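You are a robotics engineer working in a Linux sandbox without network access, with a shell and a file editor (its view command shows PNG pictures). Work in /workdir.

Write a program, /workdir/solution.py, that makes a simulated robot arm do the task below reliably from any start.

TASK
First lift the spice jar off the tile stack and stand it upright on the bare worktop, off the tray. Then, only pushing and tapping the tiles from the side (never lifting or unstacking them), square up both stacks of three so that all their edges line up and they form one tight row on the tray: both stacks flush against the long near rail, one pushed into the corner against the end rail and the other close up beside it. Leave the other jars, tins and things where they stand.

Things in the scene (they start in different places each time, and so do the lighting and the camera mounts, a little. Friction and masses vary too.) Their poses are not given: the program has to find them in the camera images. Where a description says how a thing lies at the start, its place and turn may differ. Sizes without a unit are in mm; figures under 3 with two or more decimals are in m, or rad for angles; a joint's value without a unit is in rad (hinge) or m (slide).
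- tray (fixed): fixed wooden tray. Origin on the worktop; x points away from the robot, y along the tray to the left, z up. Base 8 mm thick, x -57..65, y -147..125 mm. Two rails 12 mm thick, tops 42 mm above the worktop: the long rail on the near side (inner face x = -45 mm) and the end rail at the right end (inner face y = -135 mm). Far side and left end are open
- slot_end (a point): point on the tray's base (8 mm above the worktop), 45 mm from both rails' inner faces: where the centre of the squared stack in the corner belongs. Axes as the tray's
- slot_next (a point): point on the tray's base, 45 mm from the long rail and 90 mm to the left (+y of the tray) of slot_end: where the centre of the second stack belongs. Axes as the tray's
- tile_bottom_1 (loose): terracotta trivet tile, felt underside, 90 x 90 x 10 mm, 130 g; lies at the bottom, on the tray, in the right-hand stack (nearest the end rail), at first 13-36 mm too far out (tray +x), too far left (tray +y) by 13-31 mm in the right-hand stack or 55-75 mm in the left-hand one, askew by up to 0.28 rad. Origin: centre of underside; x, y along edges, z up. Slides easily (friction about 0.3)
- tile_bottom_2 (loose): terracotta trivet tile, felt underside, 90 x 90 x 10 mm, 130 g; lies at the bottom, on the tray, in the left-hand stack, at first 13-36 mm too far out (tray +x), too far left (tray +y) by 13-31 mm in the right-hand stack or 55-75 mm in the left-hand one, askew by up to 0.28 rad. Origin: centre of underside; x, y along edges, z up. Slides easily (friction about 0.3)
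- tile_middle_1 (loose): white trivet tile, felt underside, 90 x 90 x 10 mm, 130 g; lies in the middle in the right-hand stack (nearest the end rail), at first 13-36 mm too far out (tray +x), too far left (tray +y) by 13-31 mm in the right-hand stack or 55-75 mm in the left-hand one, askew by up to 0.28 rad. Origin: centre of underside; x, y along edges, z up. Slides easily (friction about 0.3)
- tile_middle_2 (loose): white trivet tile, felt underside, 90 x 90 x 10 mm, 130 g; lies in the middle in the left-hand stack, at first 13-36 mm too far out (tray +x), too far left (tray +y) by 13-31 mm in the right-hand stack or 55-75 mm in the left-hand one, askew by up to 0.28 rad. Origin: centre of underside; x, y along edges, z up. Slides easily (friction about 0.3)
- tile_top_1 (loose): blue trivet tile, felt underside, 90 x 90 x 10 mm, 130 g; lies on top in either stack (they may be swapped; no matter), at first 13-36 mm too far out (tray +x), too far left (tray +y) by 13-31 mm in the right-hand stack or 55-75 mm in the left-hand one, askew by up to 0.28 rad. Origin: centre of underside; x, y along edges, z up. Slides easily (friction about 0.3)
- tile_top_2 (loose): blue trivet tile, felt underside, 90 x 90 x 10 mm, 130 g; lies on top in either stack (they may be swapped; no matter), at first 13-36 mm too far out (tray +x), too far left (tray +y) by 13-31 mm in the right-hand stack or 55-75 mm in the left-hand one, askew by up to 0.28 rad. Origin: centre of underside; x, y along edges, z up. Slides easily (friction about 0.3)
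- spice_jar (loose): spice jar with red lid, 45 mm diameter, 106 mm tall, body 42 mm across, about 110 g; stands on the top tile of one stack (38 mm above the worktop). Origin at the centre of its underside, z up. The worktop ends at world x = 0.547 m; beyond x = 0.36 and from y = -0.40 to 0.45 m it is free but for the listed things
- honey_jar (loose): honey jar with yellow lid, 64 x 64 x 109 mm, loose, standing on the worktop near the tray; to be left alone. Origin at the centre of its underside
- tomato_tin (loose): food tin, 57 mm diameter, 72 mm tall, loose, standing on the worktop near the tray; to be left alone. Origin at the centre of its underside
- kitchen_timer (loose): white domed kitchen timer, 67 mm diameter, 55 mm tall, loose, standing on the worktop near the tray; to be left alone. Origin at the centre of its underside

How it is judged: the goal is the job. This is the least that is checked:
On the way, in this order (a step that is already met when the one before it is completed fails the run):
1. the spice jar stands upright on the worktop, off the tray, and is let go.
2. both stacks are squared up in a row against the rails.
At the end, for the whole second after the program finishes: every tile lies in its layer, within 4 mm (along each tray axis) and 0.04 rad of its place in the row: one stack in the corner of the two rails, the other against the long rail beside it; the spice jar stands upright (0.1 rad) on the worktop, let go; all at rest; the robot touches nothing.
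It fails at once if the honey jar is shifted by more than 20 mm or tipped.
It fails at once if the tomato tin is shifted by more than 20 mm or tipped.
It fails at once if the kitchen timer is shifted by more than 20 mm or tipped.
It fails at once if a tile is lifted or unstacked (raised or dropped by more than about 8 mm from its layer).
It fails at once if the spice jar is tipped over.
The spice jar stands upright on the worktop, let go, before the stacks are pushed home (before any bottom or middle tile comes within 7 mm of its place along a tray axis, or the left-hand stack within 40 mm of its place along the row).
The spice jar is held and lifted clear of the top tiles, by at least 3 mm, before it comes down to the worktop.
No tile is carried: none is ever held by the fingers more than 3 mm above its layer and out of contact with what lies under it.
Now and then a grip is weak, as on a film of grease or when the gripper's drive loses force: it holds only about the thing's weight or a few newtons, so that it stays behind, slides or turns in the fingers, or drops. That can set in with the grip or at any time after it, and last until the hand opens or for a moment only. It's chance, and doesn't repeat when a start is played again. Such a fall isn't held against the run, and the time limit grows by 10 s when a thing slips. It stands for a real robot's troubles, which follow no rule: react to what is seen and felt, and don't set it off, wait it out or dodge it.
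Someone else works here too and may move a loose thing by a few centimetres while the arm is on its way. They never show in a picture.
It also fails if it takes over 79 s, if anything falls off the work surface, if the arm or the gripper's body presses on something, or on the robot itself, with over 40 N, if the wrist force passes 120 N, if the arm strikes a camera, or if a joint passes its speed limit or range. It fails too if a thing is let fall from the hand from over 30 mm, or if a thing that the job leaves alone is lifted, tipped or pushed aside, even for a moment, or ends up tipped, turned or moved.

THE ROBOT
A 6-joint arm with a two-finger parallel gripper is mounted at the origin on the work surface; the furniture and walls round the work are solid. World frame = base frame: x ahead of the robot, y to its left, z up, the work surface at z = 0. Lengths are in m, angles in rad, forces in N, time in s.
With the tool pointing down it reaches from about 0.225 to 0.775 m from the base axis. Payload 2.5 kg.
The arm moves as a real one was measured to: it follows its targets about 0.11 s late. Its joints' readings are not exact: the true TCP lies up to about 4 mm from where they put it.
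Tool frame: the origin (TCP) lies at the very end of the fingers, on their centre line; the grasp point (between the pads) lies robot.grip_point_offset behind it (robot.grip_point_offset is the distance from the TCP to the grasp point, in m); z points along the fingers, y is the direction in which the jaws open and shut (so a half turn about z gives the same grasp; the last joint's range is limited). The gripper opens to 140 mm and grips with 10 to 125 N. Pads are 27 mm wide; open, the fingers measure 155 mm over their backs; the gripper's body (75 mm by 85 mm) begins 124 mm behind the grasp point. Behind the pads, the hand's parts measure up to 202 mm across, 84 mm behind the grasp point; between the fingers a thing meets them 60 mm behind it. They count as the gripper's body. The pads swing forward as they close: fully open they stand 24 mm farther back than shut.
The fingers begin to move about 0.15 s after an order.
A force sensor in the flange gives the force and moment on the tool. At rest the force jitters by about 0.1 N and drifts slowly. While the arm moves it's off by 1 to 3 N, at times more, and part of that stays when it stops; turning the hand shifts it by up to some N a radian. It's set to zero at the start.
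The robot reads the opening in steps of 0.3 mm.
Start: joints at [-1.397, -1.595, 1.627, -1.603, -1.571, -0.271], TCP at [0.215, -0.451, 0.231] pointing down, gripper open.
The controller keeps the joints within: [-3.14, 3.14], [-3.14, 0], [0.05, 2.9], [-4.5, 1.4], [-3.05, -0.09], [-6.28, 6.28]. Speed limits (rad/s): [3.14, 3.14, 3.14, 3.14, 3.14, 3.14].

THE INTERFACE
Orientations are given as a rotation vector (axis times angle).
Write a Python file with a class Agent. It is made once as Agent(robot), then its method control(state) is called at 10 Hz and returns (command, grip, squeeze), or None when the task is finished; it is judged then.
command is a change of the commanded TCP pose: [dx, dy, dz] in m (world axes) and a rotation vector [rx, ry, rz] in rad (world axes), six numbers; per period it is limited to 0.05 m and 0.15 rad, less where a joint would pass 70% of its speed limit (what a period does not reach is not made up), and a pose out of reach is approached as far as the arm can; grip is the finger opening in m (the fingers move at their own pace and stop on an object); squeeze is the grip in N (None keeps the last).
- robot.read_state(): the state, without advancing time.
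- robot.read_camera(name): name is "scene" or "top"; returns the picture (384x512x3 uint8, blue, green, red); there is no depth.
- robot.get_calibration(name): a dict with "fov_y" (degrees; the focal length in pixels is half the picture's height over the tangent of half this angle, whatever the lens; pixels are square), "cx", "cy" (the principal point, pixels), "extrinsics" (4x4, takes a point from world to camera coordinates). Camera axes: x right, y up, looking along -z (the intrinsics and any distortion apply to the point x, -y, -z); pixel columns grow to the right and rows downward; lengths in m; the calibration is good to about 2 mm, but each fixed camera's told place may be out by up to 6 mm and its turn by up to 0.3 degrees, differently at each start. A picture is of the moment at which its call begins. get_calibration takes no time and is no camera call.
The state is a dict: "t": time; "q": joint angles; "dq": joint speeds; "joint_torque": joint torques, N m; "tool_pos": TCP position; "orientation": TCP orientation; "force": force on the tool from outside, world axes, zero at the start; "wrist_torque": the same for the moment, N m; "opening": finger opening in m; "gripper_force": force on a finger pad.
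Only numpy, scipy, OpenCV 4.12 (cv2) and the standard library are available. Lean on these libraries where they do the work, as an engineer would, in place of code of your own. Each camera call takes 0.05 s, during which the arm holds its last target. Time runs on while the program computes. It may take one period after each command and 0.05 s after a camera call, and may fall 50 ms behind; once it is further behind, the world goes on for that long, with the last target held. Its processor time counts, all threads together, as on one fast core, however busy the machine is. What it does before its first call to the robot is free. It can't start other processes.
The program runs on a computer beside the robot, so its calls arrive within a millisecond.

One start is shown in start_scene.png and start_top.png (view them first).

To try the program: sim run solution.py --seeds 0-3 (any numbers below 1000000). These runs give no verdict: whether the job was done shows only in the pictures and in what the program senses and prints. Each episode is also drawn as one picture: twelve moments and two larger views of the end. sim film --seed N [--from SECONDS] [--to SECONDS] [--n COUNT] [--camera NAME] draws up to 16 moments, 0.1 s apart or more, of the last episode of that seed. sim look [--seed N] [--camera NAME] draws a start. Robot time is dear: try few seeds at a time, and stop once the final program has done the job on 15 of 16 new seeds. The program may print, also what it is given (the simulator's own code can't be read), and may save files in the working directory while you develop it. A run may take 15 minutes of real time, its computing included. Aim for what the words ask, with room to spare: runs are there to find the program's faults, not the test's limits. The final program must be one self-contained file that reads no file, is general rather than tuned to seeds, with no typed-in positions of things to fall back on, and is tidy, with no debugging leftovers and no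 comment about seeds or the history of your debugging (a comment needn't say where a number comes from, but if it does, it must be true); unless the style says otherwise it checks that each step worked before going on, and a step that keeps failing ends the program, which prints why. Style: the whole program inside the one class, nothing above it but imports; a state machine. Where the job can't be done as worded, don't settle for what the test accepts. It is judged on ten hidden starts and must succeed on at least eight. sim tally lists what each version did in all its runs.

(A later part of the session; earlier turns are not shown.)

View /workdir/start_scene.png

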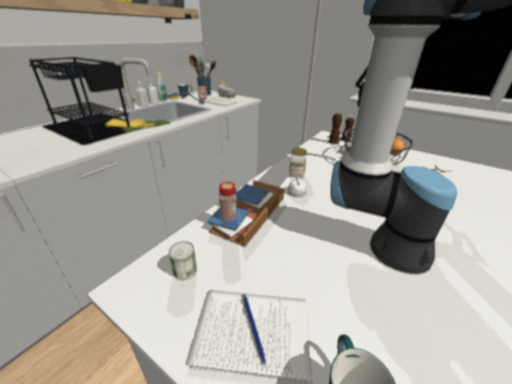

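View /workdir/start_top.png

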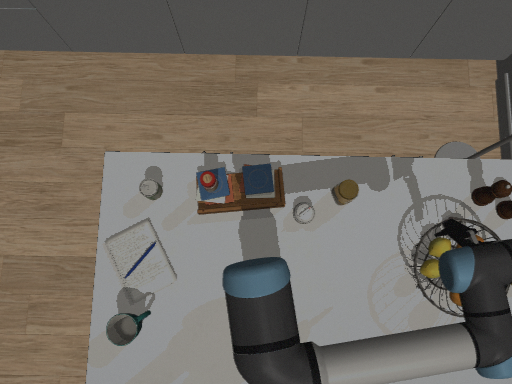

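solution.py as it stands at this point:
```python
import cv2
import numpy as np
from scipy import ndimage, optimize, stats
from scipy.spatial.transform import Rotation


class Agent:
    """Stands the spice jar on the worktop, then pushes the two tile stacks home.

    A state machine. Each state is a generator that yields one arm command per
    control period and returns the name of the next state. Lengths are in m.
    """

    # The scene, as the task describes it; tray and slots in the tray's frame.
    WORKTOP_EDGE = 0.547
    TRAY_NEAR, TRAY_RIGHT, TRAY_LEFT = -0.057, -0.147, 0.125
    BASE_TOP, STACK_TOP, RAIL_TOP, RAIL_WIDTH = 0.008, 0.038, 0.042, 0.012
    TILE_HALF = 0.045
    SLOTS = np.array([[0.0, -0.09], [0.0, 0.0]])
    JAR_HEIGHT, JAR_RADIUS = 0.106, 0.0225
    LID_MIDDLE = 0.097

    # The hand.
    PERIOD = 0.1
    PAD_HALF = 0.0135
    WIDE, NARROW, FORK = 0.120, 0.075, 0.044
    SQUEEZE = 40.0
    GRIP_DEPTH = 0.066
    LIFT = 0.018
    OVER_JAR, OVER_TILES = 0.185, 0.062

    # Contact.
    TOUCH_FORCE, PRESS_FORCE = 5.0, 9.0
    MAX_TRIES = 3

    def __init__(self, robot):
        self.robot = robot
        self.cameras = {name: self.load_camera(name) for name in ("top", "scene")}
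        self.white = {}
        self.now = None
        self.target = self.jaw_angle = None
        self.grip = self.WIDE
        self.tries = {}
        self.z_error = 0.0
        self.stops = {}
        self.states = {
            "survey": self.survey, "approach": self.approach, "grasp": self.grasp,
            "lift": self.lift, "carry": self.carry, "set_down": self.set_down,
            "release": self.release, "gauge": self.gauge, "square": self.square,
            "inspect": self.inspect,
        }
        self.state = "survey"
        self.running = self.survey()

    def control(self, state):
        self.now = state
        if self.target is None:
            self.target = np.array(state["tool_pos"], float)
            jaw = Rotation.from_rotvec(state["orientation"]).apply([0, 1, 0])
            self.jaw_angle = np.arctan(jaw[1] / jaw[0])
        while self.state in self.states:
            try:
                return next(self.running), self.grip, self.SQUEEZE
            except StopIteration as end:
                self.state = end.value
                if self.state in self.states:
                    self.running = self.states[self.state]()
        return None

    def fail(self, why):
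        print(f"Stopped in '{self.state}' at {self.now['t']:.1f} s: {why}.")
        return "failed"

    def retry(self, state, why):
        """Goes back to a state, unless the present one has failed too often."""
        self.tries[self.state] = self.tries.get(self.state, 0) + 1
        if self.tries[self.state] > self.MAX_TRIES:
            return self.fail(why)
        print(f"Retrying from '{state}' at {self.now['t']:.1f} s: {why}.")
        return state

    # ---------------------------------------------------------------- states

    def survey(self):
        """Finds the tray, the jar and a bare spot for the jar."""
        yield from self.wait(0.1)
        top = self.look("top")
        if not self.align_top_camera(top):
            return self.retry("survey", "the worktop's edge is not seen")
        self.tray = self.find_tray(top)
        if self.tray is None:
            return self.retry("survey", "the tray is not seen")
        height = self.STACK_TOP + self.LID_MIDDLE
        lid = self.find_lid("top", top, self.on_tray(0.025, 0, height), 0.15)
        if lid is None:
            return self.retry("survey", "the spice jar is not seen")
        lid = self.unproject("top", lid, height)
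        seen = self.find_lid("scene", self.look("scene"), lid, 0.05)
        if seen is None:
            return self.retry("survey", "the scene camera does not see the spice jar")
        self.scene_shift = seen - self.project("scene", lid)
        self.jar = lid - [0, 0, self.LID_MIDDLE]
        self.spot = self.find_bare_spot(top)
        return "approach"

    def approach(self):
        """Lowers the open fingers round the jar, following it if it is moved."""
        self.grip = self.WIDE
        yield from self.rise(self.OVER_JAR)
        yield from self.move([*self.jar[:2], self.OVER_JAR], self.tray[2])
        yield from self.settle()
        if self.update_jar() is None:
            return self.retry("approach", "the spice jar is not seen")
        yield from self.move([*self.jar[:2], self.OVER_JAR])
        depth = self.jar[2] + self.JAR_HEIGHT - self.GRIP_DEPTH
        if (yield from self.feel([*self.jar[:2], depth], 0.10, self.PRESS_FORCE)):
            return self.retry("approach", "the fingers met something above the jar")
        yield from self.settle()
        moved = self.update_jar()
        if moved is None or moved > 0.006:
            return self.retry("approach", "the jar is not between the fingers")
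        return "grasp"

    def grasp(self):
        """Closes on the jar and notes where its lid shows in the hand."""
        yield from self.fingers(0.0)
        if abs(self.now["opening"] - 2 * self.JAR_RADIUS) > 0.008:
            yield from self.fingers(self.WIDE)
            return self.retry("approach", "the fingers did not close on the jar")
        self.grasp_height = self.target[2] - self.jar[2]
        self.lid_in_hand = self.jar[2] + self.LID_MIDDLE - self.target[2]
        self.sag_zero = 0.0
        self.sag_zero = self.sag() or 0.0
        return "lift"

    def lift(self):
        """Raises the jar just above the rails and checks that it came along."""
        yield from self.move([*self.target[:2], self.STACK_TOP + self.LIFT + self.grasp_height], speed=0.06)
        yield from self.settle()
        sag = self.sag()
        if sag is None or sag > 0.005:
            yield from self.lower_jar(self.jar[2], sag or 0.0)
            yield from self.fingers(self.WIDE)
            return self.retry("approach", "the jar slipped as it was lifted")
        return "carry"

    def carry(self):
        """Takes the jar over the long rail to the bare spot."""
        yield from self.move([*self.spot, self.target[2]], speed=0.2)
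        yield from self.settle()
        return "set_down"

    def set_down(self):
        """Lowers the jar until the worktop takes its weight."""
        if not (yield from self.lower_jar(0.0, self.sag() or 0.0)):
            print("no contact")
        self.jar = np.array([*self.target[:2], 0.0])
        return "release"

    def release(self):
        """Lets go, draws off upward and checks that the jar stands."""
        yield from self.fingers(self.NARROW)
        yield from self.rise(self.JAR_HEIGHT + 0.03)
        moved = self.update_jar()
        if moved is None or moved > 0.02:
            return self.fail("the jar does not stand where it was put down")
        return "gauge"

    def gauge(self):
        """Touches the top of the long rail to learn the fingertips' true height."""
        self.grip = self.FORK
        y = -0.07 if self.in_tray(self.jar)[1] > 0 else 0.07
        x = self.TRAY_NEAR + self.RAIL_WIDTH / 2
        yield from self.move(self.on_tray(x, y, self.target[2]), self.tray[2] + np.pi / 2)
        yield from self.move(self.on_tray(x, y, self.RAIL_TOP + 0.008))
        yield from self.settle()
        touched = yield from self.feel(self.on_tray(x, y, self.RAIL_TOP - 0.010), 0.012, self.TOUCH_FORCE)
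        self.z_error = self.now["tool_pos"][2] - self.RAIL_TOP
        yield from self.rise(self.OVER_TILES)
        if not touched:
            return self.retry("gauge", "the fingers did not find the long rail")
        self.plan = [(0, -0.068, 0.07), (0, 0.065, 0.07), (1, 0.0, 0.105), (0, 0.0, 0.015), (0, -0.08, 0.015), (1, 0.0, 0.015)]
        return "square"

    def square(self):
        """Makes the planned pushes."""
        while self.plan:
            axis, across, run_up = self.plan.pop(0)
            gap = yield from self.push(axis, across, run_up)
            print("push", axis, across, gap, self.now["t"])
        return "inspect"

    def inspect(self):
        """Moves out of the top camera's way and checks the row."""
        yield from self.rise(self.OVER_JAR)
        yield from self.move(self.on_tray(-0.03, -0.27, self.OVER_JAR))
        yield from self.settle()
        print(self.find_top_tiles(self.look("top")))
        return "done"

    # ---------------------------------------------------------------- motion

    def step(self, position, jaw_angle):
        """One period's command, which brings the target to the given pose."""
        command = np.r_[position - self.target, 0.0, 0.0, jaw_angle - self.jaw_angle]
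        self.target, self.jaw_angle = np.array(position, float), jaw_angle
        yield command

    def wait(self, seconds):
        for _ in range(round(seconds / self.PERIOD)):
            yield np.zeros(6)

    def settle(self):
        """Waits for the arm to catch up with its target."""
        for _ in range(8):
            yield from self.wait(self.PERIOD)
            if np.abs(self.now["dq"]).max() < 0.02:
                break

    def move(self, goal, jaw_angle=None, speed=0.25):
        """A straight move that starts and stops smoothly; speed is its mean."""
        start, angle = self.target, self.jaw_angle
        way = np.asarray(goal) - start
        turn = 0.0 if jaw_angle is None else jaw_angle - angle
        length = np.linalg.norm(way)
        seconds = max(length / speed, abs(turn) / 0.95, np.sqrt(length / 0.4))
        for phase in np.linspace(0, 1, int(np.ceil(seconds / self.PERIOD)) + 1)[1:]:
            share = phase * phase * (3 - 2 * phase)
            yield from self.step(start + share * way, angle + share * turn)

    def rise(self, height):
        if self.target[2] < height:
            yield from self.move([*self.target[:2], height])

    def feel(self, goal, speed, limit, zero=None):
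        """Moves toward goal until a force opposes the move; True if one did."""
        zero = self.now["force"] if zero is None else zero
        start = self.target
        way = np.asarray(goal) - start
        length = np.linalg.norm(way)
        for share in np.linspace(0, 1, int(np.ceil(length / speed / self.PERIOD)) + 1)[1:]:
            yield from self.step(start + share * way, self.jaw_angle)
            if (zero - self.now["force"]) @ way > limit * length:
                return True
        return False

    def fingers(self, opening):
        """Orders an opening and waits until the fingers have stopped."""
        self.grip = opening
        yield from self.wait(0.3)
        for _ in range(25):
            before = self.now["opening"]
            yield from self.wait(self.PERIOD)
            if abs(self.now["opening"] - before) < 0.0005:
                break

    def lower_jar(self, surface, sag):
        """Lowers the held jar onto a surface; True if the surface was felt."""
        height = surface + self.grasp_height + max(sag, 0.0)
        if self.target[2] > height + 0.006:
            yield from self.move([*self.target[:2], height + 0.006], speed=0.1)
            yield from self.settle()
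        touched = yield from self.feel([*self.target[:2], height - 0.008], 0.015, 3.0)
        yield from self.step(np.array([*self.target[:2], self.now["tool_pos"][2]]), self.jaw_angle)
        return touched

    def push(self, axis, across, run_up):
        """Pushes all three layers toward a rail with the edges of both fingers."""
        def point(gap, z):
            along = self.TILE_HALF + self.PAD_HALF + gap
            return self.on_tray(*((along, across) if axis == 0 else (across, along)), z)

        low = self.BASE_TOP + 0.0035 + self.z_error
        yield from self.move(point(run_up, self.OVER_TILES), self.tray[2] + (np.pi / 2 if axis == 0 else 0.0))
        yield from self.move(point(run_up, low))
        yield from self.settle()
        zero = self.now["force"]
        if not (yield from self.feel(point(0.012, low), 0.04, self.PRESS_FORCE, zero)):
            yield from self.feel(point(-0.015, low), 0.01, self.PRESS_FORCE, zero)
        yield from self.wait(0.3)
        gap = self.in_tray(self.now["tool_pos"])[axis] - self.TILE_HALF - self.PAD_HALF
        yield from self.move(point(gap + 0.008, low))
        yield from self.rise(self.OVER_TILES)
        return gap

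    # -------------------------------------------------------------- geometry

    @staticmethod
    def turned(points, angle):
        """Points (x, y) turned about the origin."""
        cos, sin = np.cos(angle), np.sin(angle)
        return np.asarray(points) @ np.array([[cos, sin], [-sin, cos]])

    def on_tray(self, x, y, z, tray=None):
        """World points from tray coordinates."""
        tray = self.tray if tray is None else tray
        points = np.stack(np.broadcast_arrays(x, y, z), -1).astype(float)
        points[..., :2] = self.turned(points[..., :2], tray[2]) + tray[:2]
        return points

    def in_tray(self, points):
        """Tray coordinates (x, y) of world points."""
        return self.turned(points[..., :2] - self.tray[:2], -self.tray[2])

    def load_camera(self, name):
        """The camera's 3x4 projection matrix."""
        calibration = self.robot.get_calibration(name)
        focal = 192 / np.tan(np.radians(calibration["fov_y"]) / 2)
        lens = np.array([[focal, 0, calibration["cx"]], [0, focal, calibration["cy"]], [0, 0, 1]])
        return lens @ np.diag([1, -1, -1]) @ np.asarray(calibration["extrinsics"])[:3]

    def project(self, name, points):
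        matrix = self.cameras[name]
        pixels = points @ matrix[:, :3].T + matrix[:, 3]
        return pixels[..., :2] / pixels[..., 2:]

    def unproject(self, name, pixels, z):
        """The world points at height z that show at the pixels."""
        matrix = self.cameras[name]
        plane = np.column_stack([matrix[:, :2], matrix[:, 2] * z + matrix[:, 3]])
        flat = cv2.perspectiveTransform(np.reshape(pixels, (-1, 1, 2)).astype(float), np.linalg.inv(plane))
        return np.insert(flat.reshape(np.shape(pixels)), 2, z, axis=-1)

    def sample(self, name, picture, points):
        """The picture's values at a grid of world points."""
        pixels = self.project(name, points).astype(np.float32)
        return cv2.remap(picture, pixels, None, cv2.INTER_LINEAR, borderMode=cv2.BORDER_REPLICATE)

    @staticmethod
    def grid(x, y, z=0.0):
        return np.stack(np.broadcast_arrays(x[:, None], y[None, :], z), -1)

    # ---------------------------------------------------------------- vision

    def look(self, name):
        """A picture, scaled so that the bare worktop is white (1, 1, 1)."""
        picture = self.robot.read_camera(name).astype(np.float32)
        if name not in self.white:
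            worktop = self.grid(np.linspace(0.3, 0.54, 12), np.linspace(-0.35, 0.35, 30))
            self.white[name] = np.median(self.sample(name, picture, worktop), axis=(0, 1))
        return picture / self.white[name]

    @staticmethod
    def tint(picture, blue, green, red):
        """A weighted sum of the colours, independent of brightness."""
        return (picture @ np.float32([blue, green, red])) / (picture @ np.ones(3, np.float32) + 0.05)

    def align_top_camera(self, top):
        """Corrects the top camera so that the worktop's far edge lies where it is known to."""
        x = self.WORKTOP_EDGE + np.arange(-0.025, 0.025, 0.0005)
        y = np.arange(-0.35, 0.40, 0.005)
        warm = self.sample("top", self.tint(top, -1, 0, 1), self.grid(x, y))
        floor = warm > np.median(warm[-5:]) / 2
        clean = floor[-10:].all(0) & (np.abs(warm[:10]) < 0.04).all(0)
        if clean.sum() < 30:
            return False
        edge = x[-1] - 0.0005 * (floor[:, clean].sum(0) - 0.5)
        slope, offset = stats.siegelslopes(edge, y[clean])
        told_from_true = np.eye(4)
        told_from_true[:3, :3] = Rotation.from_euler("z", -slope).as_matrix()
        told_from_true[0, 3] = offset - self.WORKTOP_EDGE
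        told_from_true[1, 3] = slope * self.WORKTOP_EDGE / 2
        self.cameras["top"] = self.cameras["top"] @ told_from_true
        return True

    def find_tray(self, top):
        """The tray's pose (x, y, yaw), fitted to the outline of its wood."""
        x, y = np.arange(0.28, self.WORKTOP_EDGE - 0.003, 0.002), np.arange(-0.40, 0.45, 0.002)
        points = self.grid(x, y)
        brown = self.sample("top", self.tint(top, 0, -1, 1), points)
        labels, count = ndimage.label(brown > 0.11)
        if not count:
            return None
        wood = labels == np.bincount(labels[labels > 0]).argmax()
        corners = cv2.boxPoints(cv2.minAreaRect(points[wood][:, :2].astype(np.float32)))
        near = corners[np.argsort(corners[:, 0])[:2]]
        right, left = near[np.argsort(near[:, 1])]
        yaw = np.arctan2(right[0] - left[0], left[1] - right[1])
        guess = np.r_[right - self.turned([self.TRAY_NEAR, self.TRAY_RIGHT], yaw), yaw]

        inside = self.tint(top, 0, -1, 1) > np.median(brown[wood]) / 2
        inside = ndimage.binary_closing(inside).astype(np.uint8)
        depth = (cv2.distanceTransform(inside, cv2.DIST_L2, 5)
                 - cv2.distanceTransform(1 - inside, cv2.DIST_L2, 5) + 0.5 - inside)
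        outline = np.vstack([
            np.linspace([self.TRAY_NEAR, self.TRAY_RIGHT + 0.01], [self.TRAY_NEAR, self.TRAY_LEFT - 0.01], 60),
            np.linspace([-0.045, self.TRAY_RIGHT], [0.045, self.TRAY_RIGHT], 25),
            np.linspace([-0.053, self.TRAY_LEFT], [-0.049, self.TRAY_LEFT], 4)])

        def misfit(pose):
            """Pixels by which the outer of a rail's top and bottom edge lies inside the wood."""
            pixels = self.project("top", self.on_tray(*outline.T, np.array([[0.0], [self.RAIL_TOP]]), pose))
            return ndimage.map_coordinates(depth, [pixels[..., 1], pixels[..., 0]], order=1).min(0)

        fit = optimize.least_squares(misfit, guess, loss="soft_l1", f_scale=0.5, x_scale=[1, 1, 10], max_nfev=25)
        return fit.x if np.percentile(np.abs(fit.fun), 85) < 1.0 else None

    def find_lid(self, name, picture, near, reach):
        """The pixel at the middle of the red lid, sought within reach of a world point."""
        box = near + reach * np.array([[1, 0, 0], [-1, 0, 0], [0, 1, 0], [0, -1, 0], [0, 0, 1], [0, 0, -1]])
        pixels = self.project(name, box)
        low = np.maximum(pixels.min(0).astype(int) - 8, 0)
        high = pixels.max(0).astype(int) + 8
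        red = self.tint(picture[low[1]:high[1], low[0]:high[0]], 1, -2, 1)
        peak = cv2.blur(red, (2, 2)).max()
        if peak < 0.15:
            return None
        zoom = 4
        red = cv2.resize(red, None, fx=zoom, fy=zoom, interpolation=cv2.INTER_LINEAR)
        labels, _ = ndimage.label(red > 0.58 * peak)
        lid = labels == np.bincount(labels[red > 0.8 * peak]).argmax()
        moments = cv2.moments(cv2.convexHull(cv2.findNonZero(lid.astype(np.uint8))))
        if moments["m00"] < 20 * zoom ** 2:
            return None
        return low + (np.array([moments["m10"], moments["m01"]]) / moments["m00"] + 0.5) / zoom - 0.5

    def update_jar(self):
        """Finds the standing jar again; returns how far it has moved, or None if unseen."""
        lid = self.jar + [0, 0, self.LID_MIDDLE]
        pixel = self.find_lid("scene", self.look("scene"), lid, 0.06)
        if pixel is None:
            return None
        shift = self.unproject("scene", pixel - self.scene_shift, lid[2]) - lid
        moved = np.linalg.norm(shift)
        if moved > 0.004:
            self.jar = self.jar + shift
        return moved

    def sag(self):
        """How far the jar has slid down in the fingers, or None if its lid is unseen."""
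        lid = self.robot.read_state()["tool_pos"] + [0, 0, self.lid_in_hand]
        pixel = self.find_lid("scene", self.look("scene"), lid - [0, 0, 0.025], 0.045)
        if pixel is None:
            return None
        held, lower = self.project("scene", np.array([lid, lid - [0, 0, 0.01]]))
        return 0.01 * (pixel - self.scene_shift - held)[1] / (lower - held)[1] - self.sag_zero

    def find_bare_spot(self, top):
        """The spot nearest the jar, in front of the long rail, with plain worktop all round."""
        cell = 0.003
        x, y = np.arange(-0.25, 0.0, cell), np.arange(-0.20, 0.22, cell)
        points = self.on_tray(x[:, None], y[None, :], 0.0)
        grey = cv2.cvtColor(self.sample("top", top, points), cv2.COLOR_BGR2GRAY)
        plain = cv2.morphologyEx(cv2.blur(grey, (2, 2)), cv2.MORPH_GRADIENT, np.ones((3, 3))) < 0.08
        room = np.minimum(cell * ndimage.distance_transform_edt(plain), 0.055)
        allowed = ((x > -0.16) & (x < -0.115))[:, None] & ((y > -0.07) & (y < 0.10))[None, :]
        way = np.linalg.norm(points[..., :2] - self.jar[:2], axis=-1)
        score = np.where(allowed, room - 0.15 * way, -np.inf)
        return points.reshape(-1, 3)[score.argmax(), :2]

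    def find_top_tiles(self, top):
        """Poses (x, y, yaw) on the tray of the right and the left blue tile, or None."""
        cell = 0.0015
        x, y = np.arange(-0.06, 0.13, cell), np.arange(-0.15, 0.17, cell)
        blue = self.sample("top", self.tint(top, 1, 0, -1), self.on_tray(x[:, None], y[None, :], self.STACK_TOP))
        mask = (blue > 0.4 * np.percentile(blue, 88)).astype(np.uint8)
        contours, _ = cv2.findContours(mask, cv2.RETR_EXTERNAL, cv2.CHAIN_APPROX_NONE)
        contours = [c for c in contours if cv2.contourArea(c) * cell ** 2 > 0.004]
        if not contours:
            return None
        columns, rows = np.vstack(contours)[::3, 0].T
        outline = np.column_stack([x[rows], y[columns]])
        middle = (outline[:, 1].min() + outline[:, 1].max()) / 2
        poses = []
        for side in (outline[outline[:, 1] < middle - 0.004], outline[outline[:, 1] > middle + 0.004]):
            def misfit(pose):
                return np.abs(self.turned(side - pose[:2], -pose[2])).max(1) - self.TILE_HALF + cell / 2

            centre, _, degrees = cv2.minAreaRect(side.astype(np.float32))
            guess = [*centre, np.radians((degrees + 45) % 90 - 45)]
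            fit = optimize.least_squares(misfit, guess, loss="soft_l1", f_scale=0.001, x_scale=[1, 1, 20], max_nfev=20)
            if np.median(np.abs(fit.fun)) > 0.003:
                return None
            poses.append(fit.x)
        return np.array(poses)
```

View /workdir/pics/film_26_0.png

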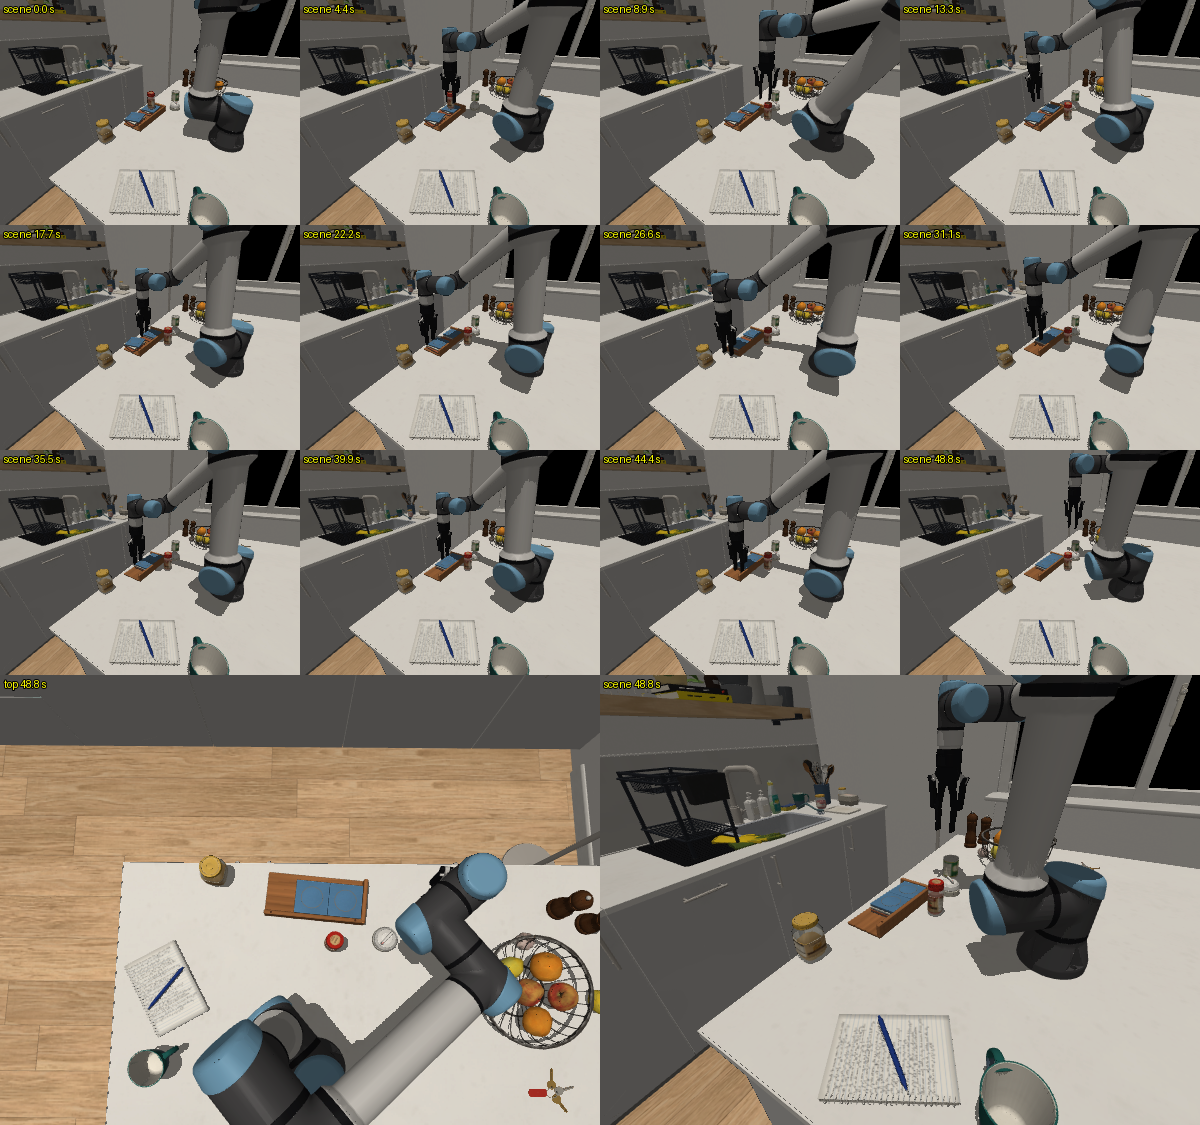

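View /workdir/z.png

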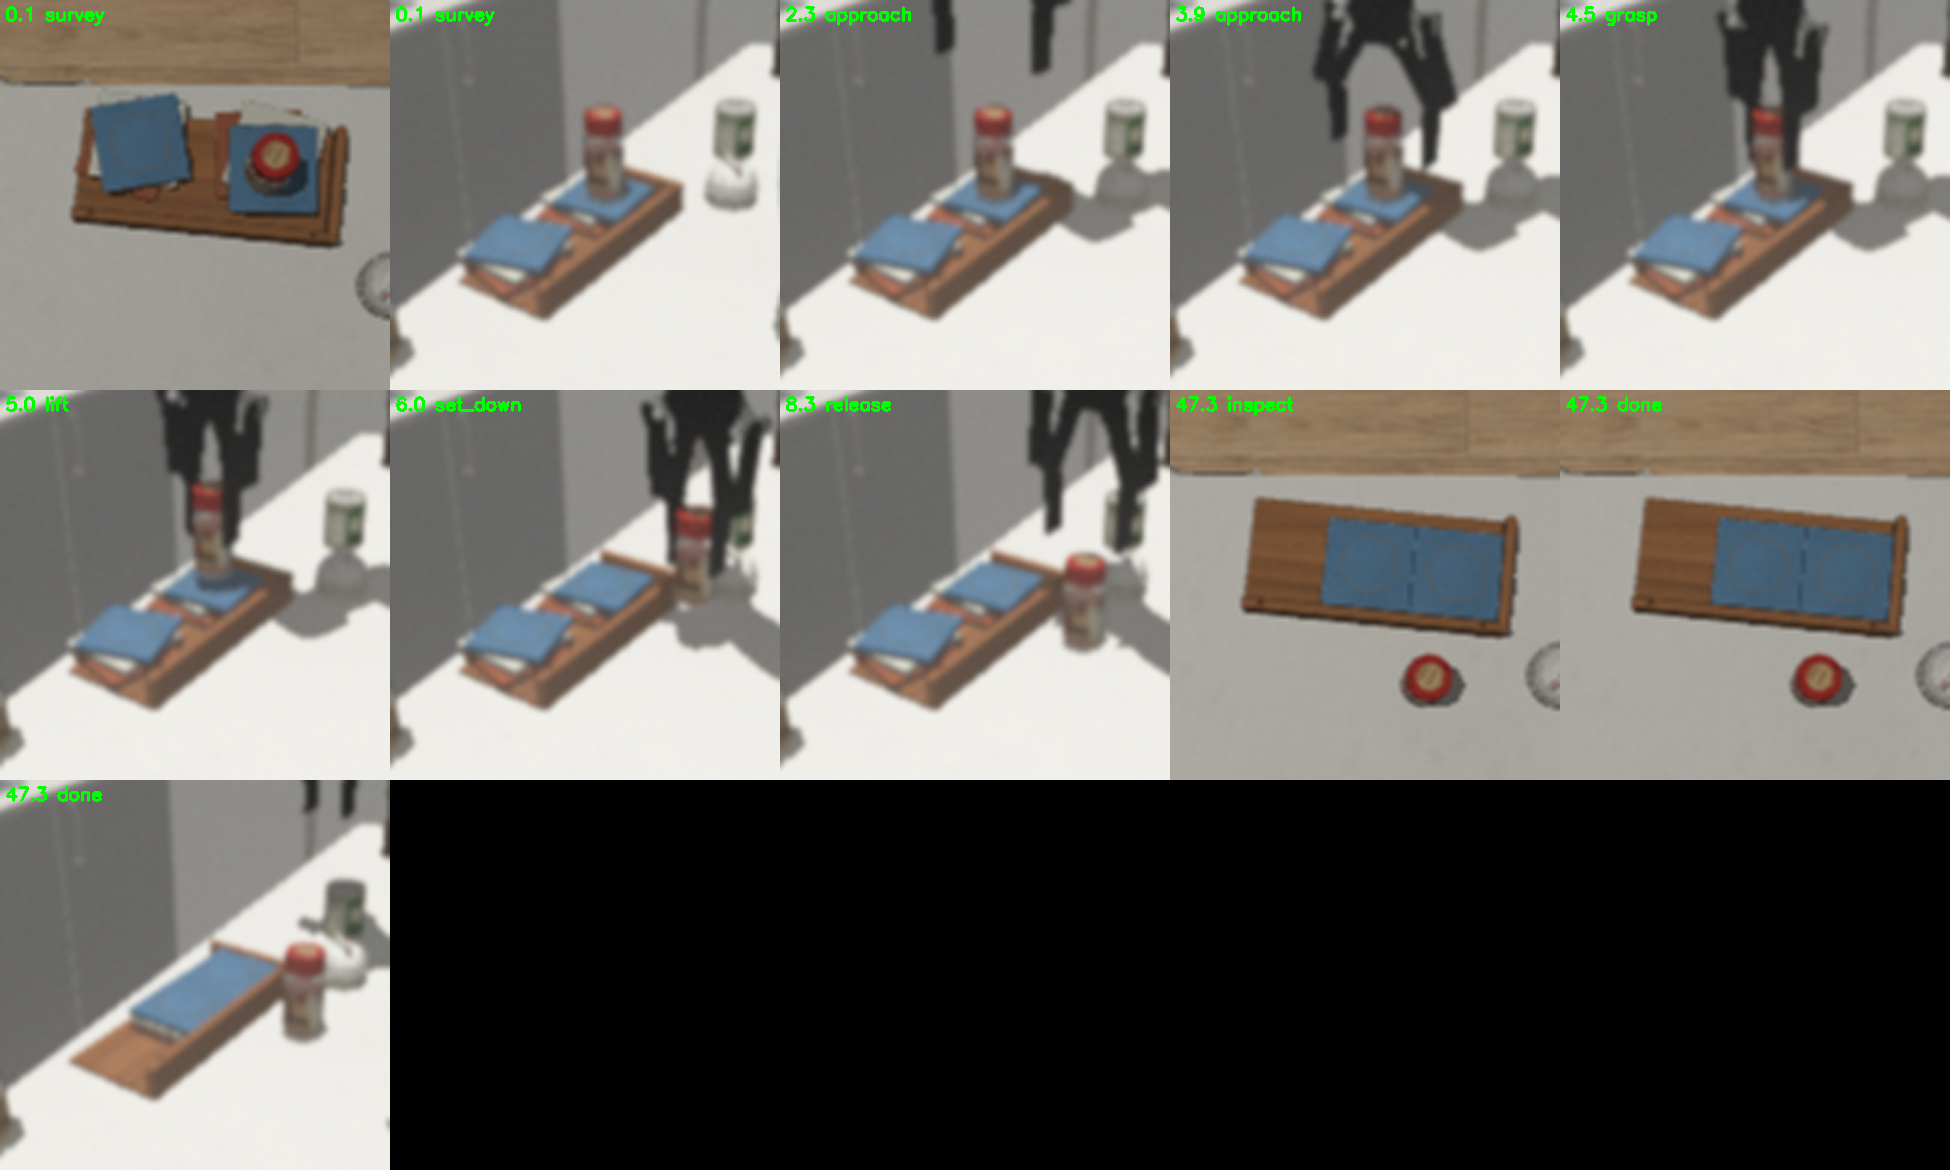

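```bash
cd /workdir; cat > edit.py <<'E'
s=open('solution.py').read()
a=s.index('    # The hand.'); b=s.index('    def control(')
s=s[:a]+'''    # The hand: openings, and heights of the fingertips.
    PAD_HALF = 0.0135
    WIDE, NARROW, EASED, FORK = 0.135, 0.075, 0.056, 0.044
    OVER_ALL, OVER_RAILS, PUSH_HEIGHT = 0.185, 0.060, 0.0115
    GRIP_DEPTH, LIFT = 0.066, 0.018

    # Forces in N, times in s.
    SQUEEZE, TOUCH_FORCE, PRESS_FORCE = 30.0, 4.0, 9.0
    PERIOD, TIME_LIMIT, ROUND_TIME = 0.1, 79.0, 22.0
    MAX_RETRIES = 3

    def __init__(self, robot):
        self.robot = robot
        self.cameras = {name: self.load_camera(name) for name in ("top", "scene")}
        self.white, self.lid_redness = {}, {}
        self.now = self.home = self.target = self.jaw_angle = None
        self.tray = self.jar = self.spot = self.scene_shift = None
        self.grip = self.WIDE
        self.grasp_height = self.sag_zero = self.z_error = 0.0
        self.pushes = []
        self.stops = {"right": [], "left": [], "row": []}
        self.retries = {}
        self.states = {
            "survey": self.survey, "approach": self.approach, "grasp": self.grasp,
            "lift": self.lift, "carry": self.carry, "regrip": self.regrip,
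            "set_down": self.set_down, "inspect": self.inspect, "gauge": self.gauge,
            "push": self.push,
        }
        self.state = "survey"
        self.running = self.survey()

'''+s[b:]
s=s.replace('''self.target = np.array(state["tool_pos"], float)''','''self.home = self.target = np.array(state["tool_pos"], float)''')
s=s.replace('self.tries','self.retries').replace('MAX_TRIES','MAX_RETRIES')
s=s.replace('TRAY_NEAR, TRAY_RIGHT, TRAY_LEFT = -0.057, -0.147, 0.125\n    BASE_TOP, STACK_TOP, RAIL_TOP, RAIL_WIDTH = 0.008, 0.038','TRAY_NEAR, TRAY_RIGHT, TRAY_LEFT = -0.057, -0.147, 0.125\n    STACK_TOP, RAIL_TOP, RAIL_WIDTH = 0.038')
s=s.replace('''0.0225
    LID_MIDDLE = 0.097''','''0.0225

    # Estimated height of the lid's middle above the jar's underside.
    LID_MIDDLE = 0.097''')
a=s.index('    def approach('); b=s.index('    # ---------------------------------------------------------------- motion')
s=s[:a]+'''    def approach(self):
        """Lowers the open fingers round the jar, following it if it has been moved."""
        self.grip = self.WIDE
        yield from self.rise(self.OVER_ALL)
        yield from self.move([*self.jar[:2], self.OVER_ALL], self.tray[2])
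        yield from self.settle()
        shift = self.jar_shift()
        if shift is None:
            return self.retry("approach", "the spice jar is not seen")
        if np.linalg.norm(shift) > 0.004:
            self.jar = self.jar + shift
            yield from self.move([*self.jar[:2], self.OVER_ALL])
            yield from self.settle()
        depth = self.STACK_TOP + self.JAR_HEIGHT - self.GRIP_DEPTH
        if (yield from self.feel([*self.jar[:2], depth], 0.09, self.PRESS_FORCE)):
            return self.retry("approach", "the fingers met something on the way down")
        yield from self.settle()
        shift = self.jar_shift()
        if shift is None or np.linalg.norm(shift) > 0.010:
            return self.retry("approach", "the jar is not between the fingers")
        self.grasp_height = depth - self.STACK_TOP
        return "grasp"

    def grasp(self):
        """Closes on the jar and notes where its lid shows in the hand."""
        yield from self.fingers(0.0)
        self.sag_zero = 0.0
        sag = self.sag()
        if sag is None or not self.holding():
            yield from self.fingers(self.WIDE)
            return self.retry("approach", "the fingers did not close on the jar")
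        self.sag_zero = np.clip(sag, -0.004, 0.004)
        return "lift"

    def lift(self):
        """Raises the jar a little above the rails and checks that it came along."""
        height = self.STACK_TOP + self.LIFT + self.grasp_height
        yield from self.move([*self.target[:2], height], speed=0.05)
        yield from self.settle()
        return "regrip" if self.slipping() else "carry"

    def carry(self):
        """Takes the jar over the long rail to the bare spot, watching it on the way."""
        for command in self.move([*self.spot, self.target[2]], speed=0.2):
            yield command
            # Beyond the rail the nearest safe footing is the worktop, so the move goes on.
            if self.in_tray(self.target)[0] > -self.TILE_HALF and self.slipping():
                return "regrip"
        yield from self.settle()
        return "set_down"

    def regrip(self):
        """Rests a slipping jar on the stack, with the fingers close round it, and grips anew."""
        yield from self.lower_jar(self.STACK_TOP)
        on_stack = self.in_tray(self.target)[0] > 0.0
        yield from self.fingers(self.NARROW if on_stack or self.retries.get("regrip") else self.EASED)
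        yield from self.feel([*self.target[:2], self.STACK_TOP + self.grasp_height], 0.04, self.PRESS_FORCE)
        yield from self.settle()
        return self.retry("grasp", "the jar slipped in the fingers")

    def set_down(self):
        """Stands the jar on the worktop, lets go and draws off upward."""
        if not (yield from self.lower_jar(0.0)):
            return self.retry("set_down", "the jar has not reached the worktop")
        self.jar = np.array([*self.target[:2], 0.0])
        yield from self.fingers(self.NARROW)
        yield from self.rise(self.OVER_ALL)
        return "inspect"

    def inspect(self):
        """Clears the cameras' view, checks the jar and the tiles, and plans the pushes still needed."""
        yield from self.rise(self.OVER_ALL)
        yield from self.move(self.home, speed=0.33)
        top = self.look("top")
        if not self.jar_stands(top):
            return self.retry("inspect", "the jar is not seen standing on the worktop")
        tiles = self.find_top_tiles(top)
        if tiles is None:
            return self.retry("inspect", "the top tiles are not seen")
        if not self.stops["row"]:
            self.pushes = self.plan_round(tiles) + self.plan_round()
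            return "gauge"
        fault = self.fault_in_row(tiles)
        if fault is None:
            print(f"Done at {self.now['t']:.1f} s: the jar stands on the worktop and the row is square.")
            return "done"
        if self.now["t"] > self.TIME_LIMIT - self.ROUND_TIME:
            return self.fail(f"{fault}, and there is no time to push again")
        self.pushes = self.plan_round(tiles)
        yield from self.move(self.on_tray(0.05, -0.05, self.OVER_ALL), self.tray[2] + np.pi / 2, 0.33)
        return self.retry("push", fault)

    def gauge(self):
        """Touches the top of the long rail to learn the fingertips' true height."""
        self.grip = self.FORK
        x = self.TRAY_NEAR + self.RAIL_WIDTH / 2 - 0.005
        y = -0.05 if self.in_tray(self.jar)[1] > 0 else 0.05
        yield from self.move(self.on_tray(x, y, self.OVER_ALL), self.tray[2] + np.pi / 2, 0.33)
        yield from self.move(self.on_tray(x, y, self.RAIL_TOP + 0.005))
        yield from self.settle()
        touched = yield from self.feel(self.on_tray(x, y, self.RAIL_TOP - 0.012), 0.008, self.TOUCH_FORCE)
        self.z_error = self.now["tool_pos"][2] - self.RAIL_TOP
        yield from self.rise(self.OVER_RAILS)
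        return "push" if touched else self.retry("gauge", "the fingers did not find the long rail")

    def push(self):
        """Pushes all three layers at once toward a rail, with the edges of both fingers.

        A gap is how far the fingers' leading edges are from the face of a stack that is home.
        """
        name, across, run_up = self.pushes[0]
        axis = 1 if name == "row" else 0
        reach = self.TILE_HALF + self.PAD_HALF
        low = self.PUSH_HEIGHT + self.z_error
        known = self.stops["row"] if axis else self.stops["right"] + self.stops["left"]
        creep = min(known) + 0.003 if known else (0.012 if axis else 0.007)
        if run_up is None:
            run_up = self.stops[name][-1] + 0.014

        def point(gap, z):
            return self.on_tray(*((across, reach + gap) if axis else (reach + gap, across)), z)

        yield from self.move(point(run_up, self.OVER_RAILS), self.tray[2] + (0.0 if axis else np.pi / 2))
        yield from self.move(point(run_up, self.RAIL_TOP + self.z_error))
        if (yield from self.feel(point(run_up, low), 0.04, self.PRESS_FORCE)):
            yield from self.rise(self.OVER_RAILS)
            self.pushes[0] = (name, across, run_up + 0.015)
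            return self.retry("push", "the fingers came down on something")
        yield from self.settle()

        zero = self.now["force"]
        pressed = yield from self.feel(point(min(creep, run_up), low), 0.035, self.PRESS_FORCE, zero)
        if not pressed:
            pressed = yield from self.feel(point(-0.018, low), 0.009, self.PRESS_FORCE, zero)
            yield from self.wait(0.2)
        gap = self.in_tray(self.now["tool_pos"])[axis] - reach
        yield from self.move(point(gap + 0.007, low))
        yield from self.wait(0.1)
        yield from self.rise(self.OVER_RAILS)
        if not pressed:
            return self.retry("push", f"the {name} push met no rail")
        self.stops[name].append(gap)
        self.pushes.pop(0)
        return "push" if self.pushes else "inspect"

    # ------------------------------------------------------ plans and checks

    def plan_round(self, tiles=None):
        """Pushes (name, line, run-up): each stack to the long rail, then the row to the end rail.

        Without tile poses the round follows another, and starts from where that one stopped.
        """
        clear_of_end_rail = self.SLOTS[0, 1] + 0.01
        if tiles is None:
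            return [("right", clear_of_end_rail, None), ("left", self.SLOTS[1, 1], None), ("row", 0.0, None)]
        right, left = tiles
        return [("right", max(right[1], clear_of_end_rail), right[0] + 0.045),
                ("left", left[1], left[0] + 0.045),
                ("row", 0.0, left[1] + 0.037)]

    def fault_in_row(self, tiles):
        """What is wrong with the row, if anything: top tiles by sight, lower ones by touch."""
        if np.abs(tiles[:, :2] - self.SLOTS).max() > 0.0035 or np.abs(tiles[:, 2]).max() > 0.03:
            return "a top tile is out of place"
        if abs(self.stops["right"][-1] - self.stops["left"][-1]) > 0.002:
            return "one stack stands out from the other"
        if abs(self.stops["row"][-1] - self.stops["row"][-2]) > 0.002:
            return "the row still gave way at the last push"
        return None

    def holding(self):
        return abs(self.now["opening"] - 2 * self.JAR_RADIUS) < 0.008

    def slipping(self):
        sag = self.sag()
        return sag is None or sag > 0.006 or not self.holding() or self.now["gripper_force"] < self.SQUEEZE / 3

'''+s[b:]
a=s.index('    def lower_jar('); b=s.index('    # -------------------------------------------------------------- geometry')
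s=s[:a]+'''    def lower_jar(self, surface):
        """Lowers the jar onto a surface, allowing for any slip; True if it is felt or seen to be down."""
        zero, sag = self.now["force"], 0.0
        while self.now["force"][2] - zero[2] < self.PRESS_FORCE:
            seen = self.sag()
            sag = sag if seen is None else max(seen, 0.0)
            gap = self.target[2] - self.grasp_height - sag - surface
            if gap < 0.004:
                break
            yield from self.step(self.target - [0, 0, min(gap - 0.003, 0.010)], self.jaw_angle)
        else:
            yield from self.step(self.now["tool_pos"], self.jaw_angle)
            return True
        yield from self.settle()
        touched = yield from self.feel(self.target - [0, 0, 0.007], 0.006, self.TOUCH_FORCE)
        yield from self.step(np.r_[self.target[:2], self.now["tool_pos"][2]], self.jaw_angle)
        if touched:
            return True
        sag = self.sag()
        return sag is not None and self.target[2] - self.grasp_height - sag - surface < 0.004

'''+s[b:]
a=s.index('    def update_jar('); b=s.index('    def sag(')
s=s[:a]+'''    def jar_shift(self):
        """How far the standing jar is from where it was last seen, or None if it is unseen."""
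        lid = self.jar + [0, 0, self.LID_MIDDLE]
        pixel = self.find_lid("scene", self.look("scene"), lid, 0.06)
        return None if pixel is None else self.unproject("scene", pixel - self.scene_shift, lid[2]) - lid

    def jar_stands(self, top):
        """Whether the two cameras agree that the lid is at the height of a jar upright on the worktop."""
        pixel = self.find_lid("top", top, self.jar + [0, 0, self.LID_MIDDLE], 0.06)
        if pixel is None:
            return False
        self.jar = self.unproject("top", pixel, self.LID_MIDDLE) - [0, 0, self.LID_MIDDLE]
        shift = self.jar_shift()
        return shift is not None and np.linalg.norm(shift) < 0.02

'''+s[b:]
s=s.replace('[0, 0, self.lid_in_hand]','[0, 0, self.LID_MIDDLE - self.grasp_height]')
s=s.replace('''        if peak < 0.15:
            return None
''','''        if peak < max(0.15, 0.6 * self.lid_redness.setdefault(name, peak)):
            return None
''')
s=s.replace('''            return ndimage.map_coordinates(depth, [pixels[..., 1], pixels[..., 0]], order=1).min(0)
''','''            return ndimage.map_coordinates(depth, [pixels[..., 1], pixels[..., 0]], order=1).min(0)
''')
s=s.replace('''        depth = (cv2.distanceTransform(inside, cv2.DIST_L2, 5)
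                 - cv2.distanceTransform(1 - inside, cv2.DIST_L2, 5) + 0.5 - inside)
''','''        # Border pixels take the tint of the brighter worktop, so the wood is grown by 0.4 pixel.
        depth = (cv2.distanceTransform(inside, cv2.DIST_L2, 5)
                 - cv2.distanceTransform(1 - inside, cv2.DIST_L2, 5) + 0.5 - inside + 0.4)
''')
open('solution.py','w').write(s)
w=open('wrap.txt').read()
a=w.index('    def update_jar'); b=w.index('    def control')
w=w[:a]+'''    def jar_shift(s):
        v=super().jar_shift(); s.notes.append((round(s.now['t'],2),s.state,'jar',None if v is None else round(np.linalg.norm(v)*1000,1))); return v
    def find_top_tiles(s,top):
        v=super().find_top_tiles(top); print('tiles',None if v is None else np.round(v.ravel()*1000,1)); return v
'''+w[b:]
w=w.replace("[(a,c,d and float(d)) for a,b,c,d in s.notes])","{k:[round(float(x)*1000,1) for x in v] for k,v in s.stops.items()}); print(' '.join('%s%s:%s'%(b[:2],c[0],d) for a,b,c,d in s.notes))")
open('wrap.txt','w').write(w)
E
python3 edit.py; cat solution.py wrap.txt > dev.py; sim run dev.py --seeds 1-4
```

```text
seed 1: ran (53.95 s)
  peaks (forces smoothed over 0.04 s; joint_speed as a share of its limit): {'wrist_N': 26.37, 'joint_speed': 0.49}
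  printed:
    tiles [  29.4  -72.2  264.9   34.5   68.5 -122. ]
    tiles [ -0.4 -89.6   2.   -0.2  -1.3  -3.8]
    Done at 52.5 s: the jar stands on the worktop and the row is square.
    data/run_1799223797670.pkl done t=52.5 zerr -3.2 {'right': [-4.1, -4.1], 'left': [-3.8, -3.9], 'row': [-7.9, -8.0]}
    apj:0.5 apj:1.6 grs:-0.2 lis:1.6 cas:1.2 cas:0.1 cas:-0.0 cas:-0.1 ses:2.5 ses:2.4 ses:2.3 ses:1.3 ses:1.5 ses:1.1 ses:1.1 inj:3.2 inj:3.2
seed 2: ran (53.55 s)
  peaks (forces smoothed over 0.04 s; joint_speed as a share of its limit): {'wrist_N': 19.07, 'joint_speed': 0.52}
  printed:
    tiles [ 19.8 -67.5 149.5  19.5  73.7 107.7]
    tiles [ -1.2 -89.   -1.6  -1.4  -0.7   1.2]
    Done at 52.0 s: the jar stands on the worktop and the row is square.
    data/run_1799223809037.pkl done t=52.0 zerr -3.4 {'right': [-2.7, -2.8], 'left': [-2.6, -2.7], 'row': [-2.4, -2.2]}
    apj:0.4 apj:0.4 grs:-0.1 lis:0.7 cas:0.5 cas:1.3 cas:1.5 ses:4.0 ses:3.5 ses:3.6 ses:3.6 ses:3.6 ses:3.7 inj:4.7 inj:4.8
seed 3: ran (53.15 s)
  peaks (forces smoothed over 0.04 s; joint_speed as a share of its limit): {'wrist_N': 20.34, 'joint_speed': 0.51}
  printed:
    tiles [ 12.3 -59.9 150.   32.6  66.  -95.9]
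    tiles [ -1.1 -89.4  -3.5  -1.2  -0.8  -0.9]
    Done at 51.6 s: the jar stands on the worktop and the row is square.
    data/run_1799223799700.pkl done t=51.6 zerr -3.3 {'right': [-2.0, -2.0], 'left': [-1.5, -1.8], 'row': [4.4, 4.4]}
    apj:4.3 apj:0.4 grs:0.3 lis:-0.8 cas:-1.2 cas:-0.6 cas:-0.2 cas:-0.8 ses:-0.2 ses:-0.6 ses:-1.0 ses:-2.1 ses:-1.4 ses:-0.7 ses:-1.4 inj:3.8 inj:3.4
seed 4: ran (54.6 s)
  peaks (forces smoothed over 0.04 s; joint_speed as a share of its limit): {'wrist_N': 19.85, 'joint_speed': 0.53}
  printed:
    tiles [  28.4  -60.4  247.7   24.    63.8 -206.7]
    tiles [ -1.  -89.   -0.6  -1.   -2.3   5.2]
    Done at 53.1 s: the jar stands on the worktop and the row is square.
    data/run_1799223801787.pkl done t=53.1 zerr -3.3 {'right': [-3.3, -3.3], 'left': [-3.3, -3.3], 'row': [-2.8, -2.9]}
    apj:4.1 apj:1.6 grs:1.0 lis:-0.3 cas:-0.1 cas:-0.4 cas:-0.3 ses:0.3 ses:0.5 ses:0.5 ses:0.6 ses:-0.1 ses:0.0 ses:-0.5 inj:3.8 inj:3.2
seed 1 drawn, picture: /workdir/pics/film_30_1.png
seed 2 drawn, picture: /workdir/pics/film_30_2.png
seed 3 drawn, picture: /workdir/pics/film_30_3.png
seed 4 drawn, picture: /workdir/pics/film_30_4.png
4 run
```

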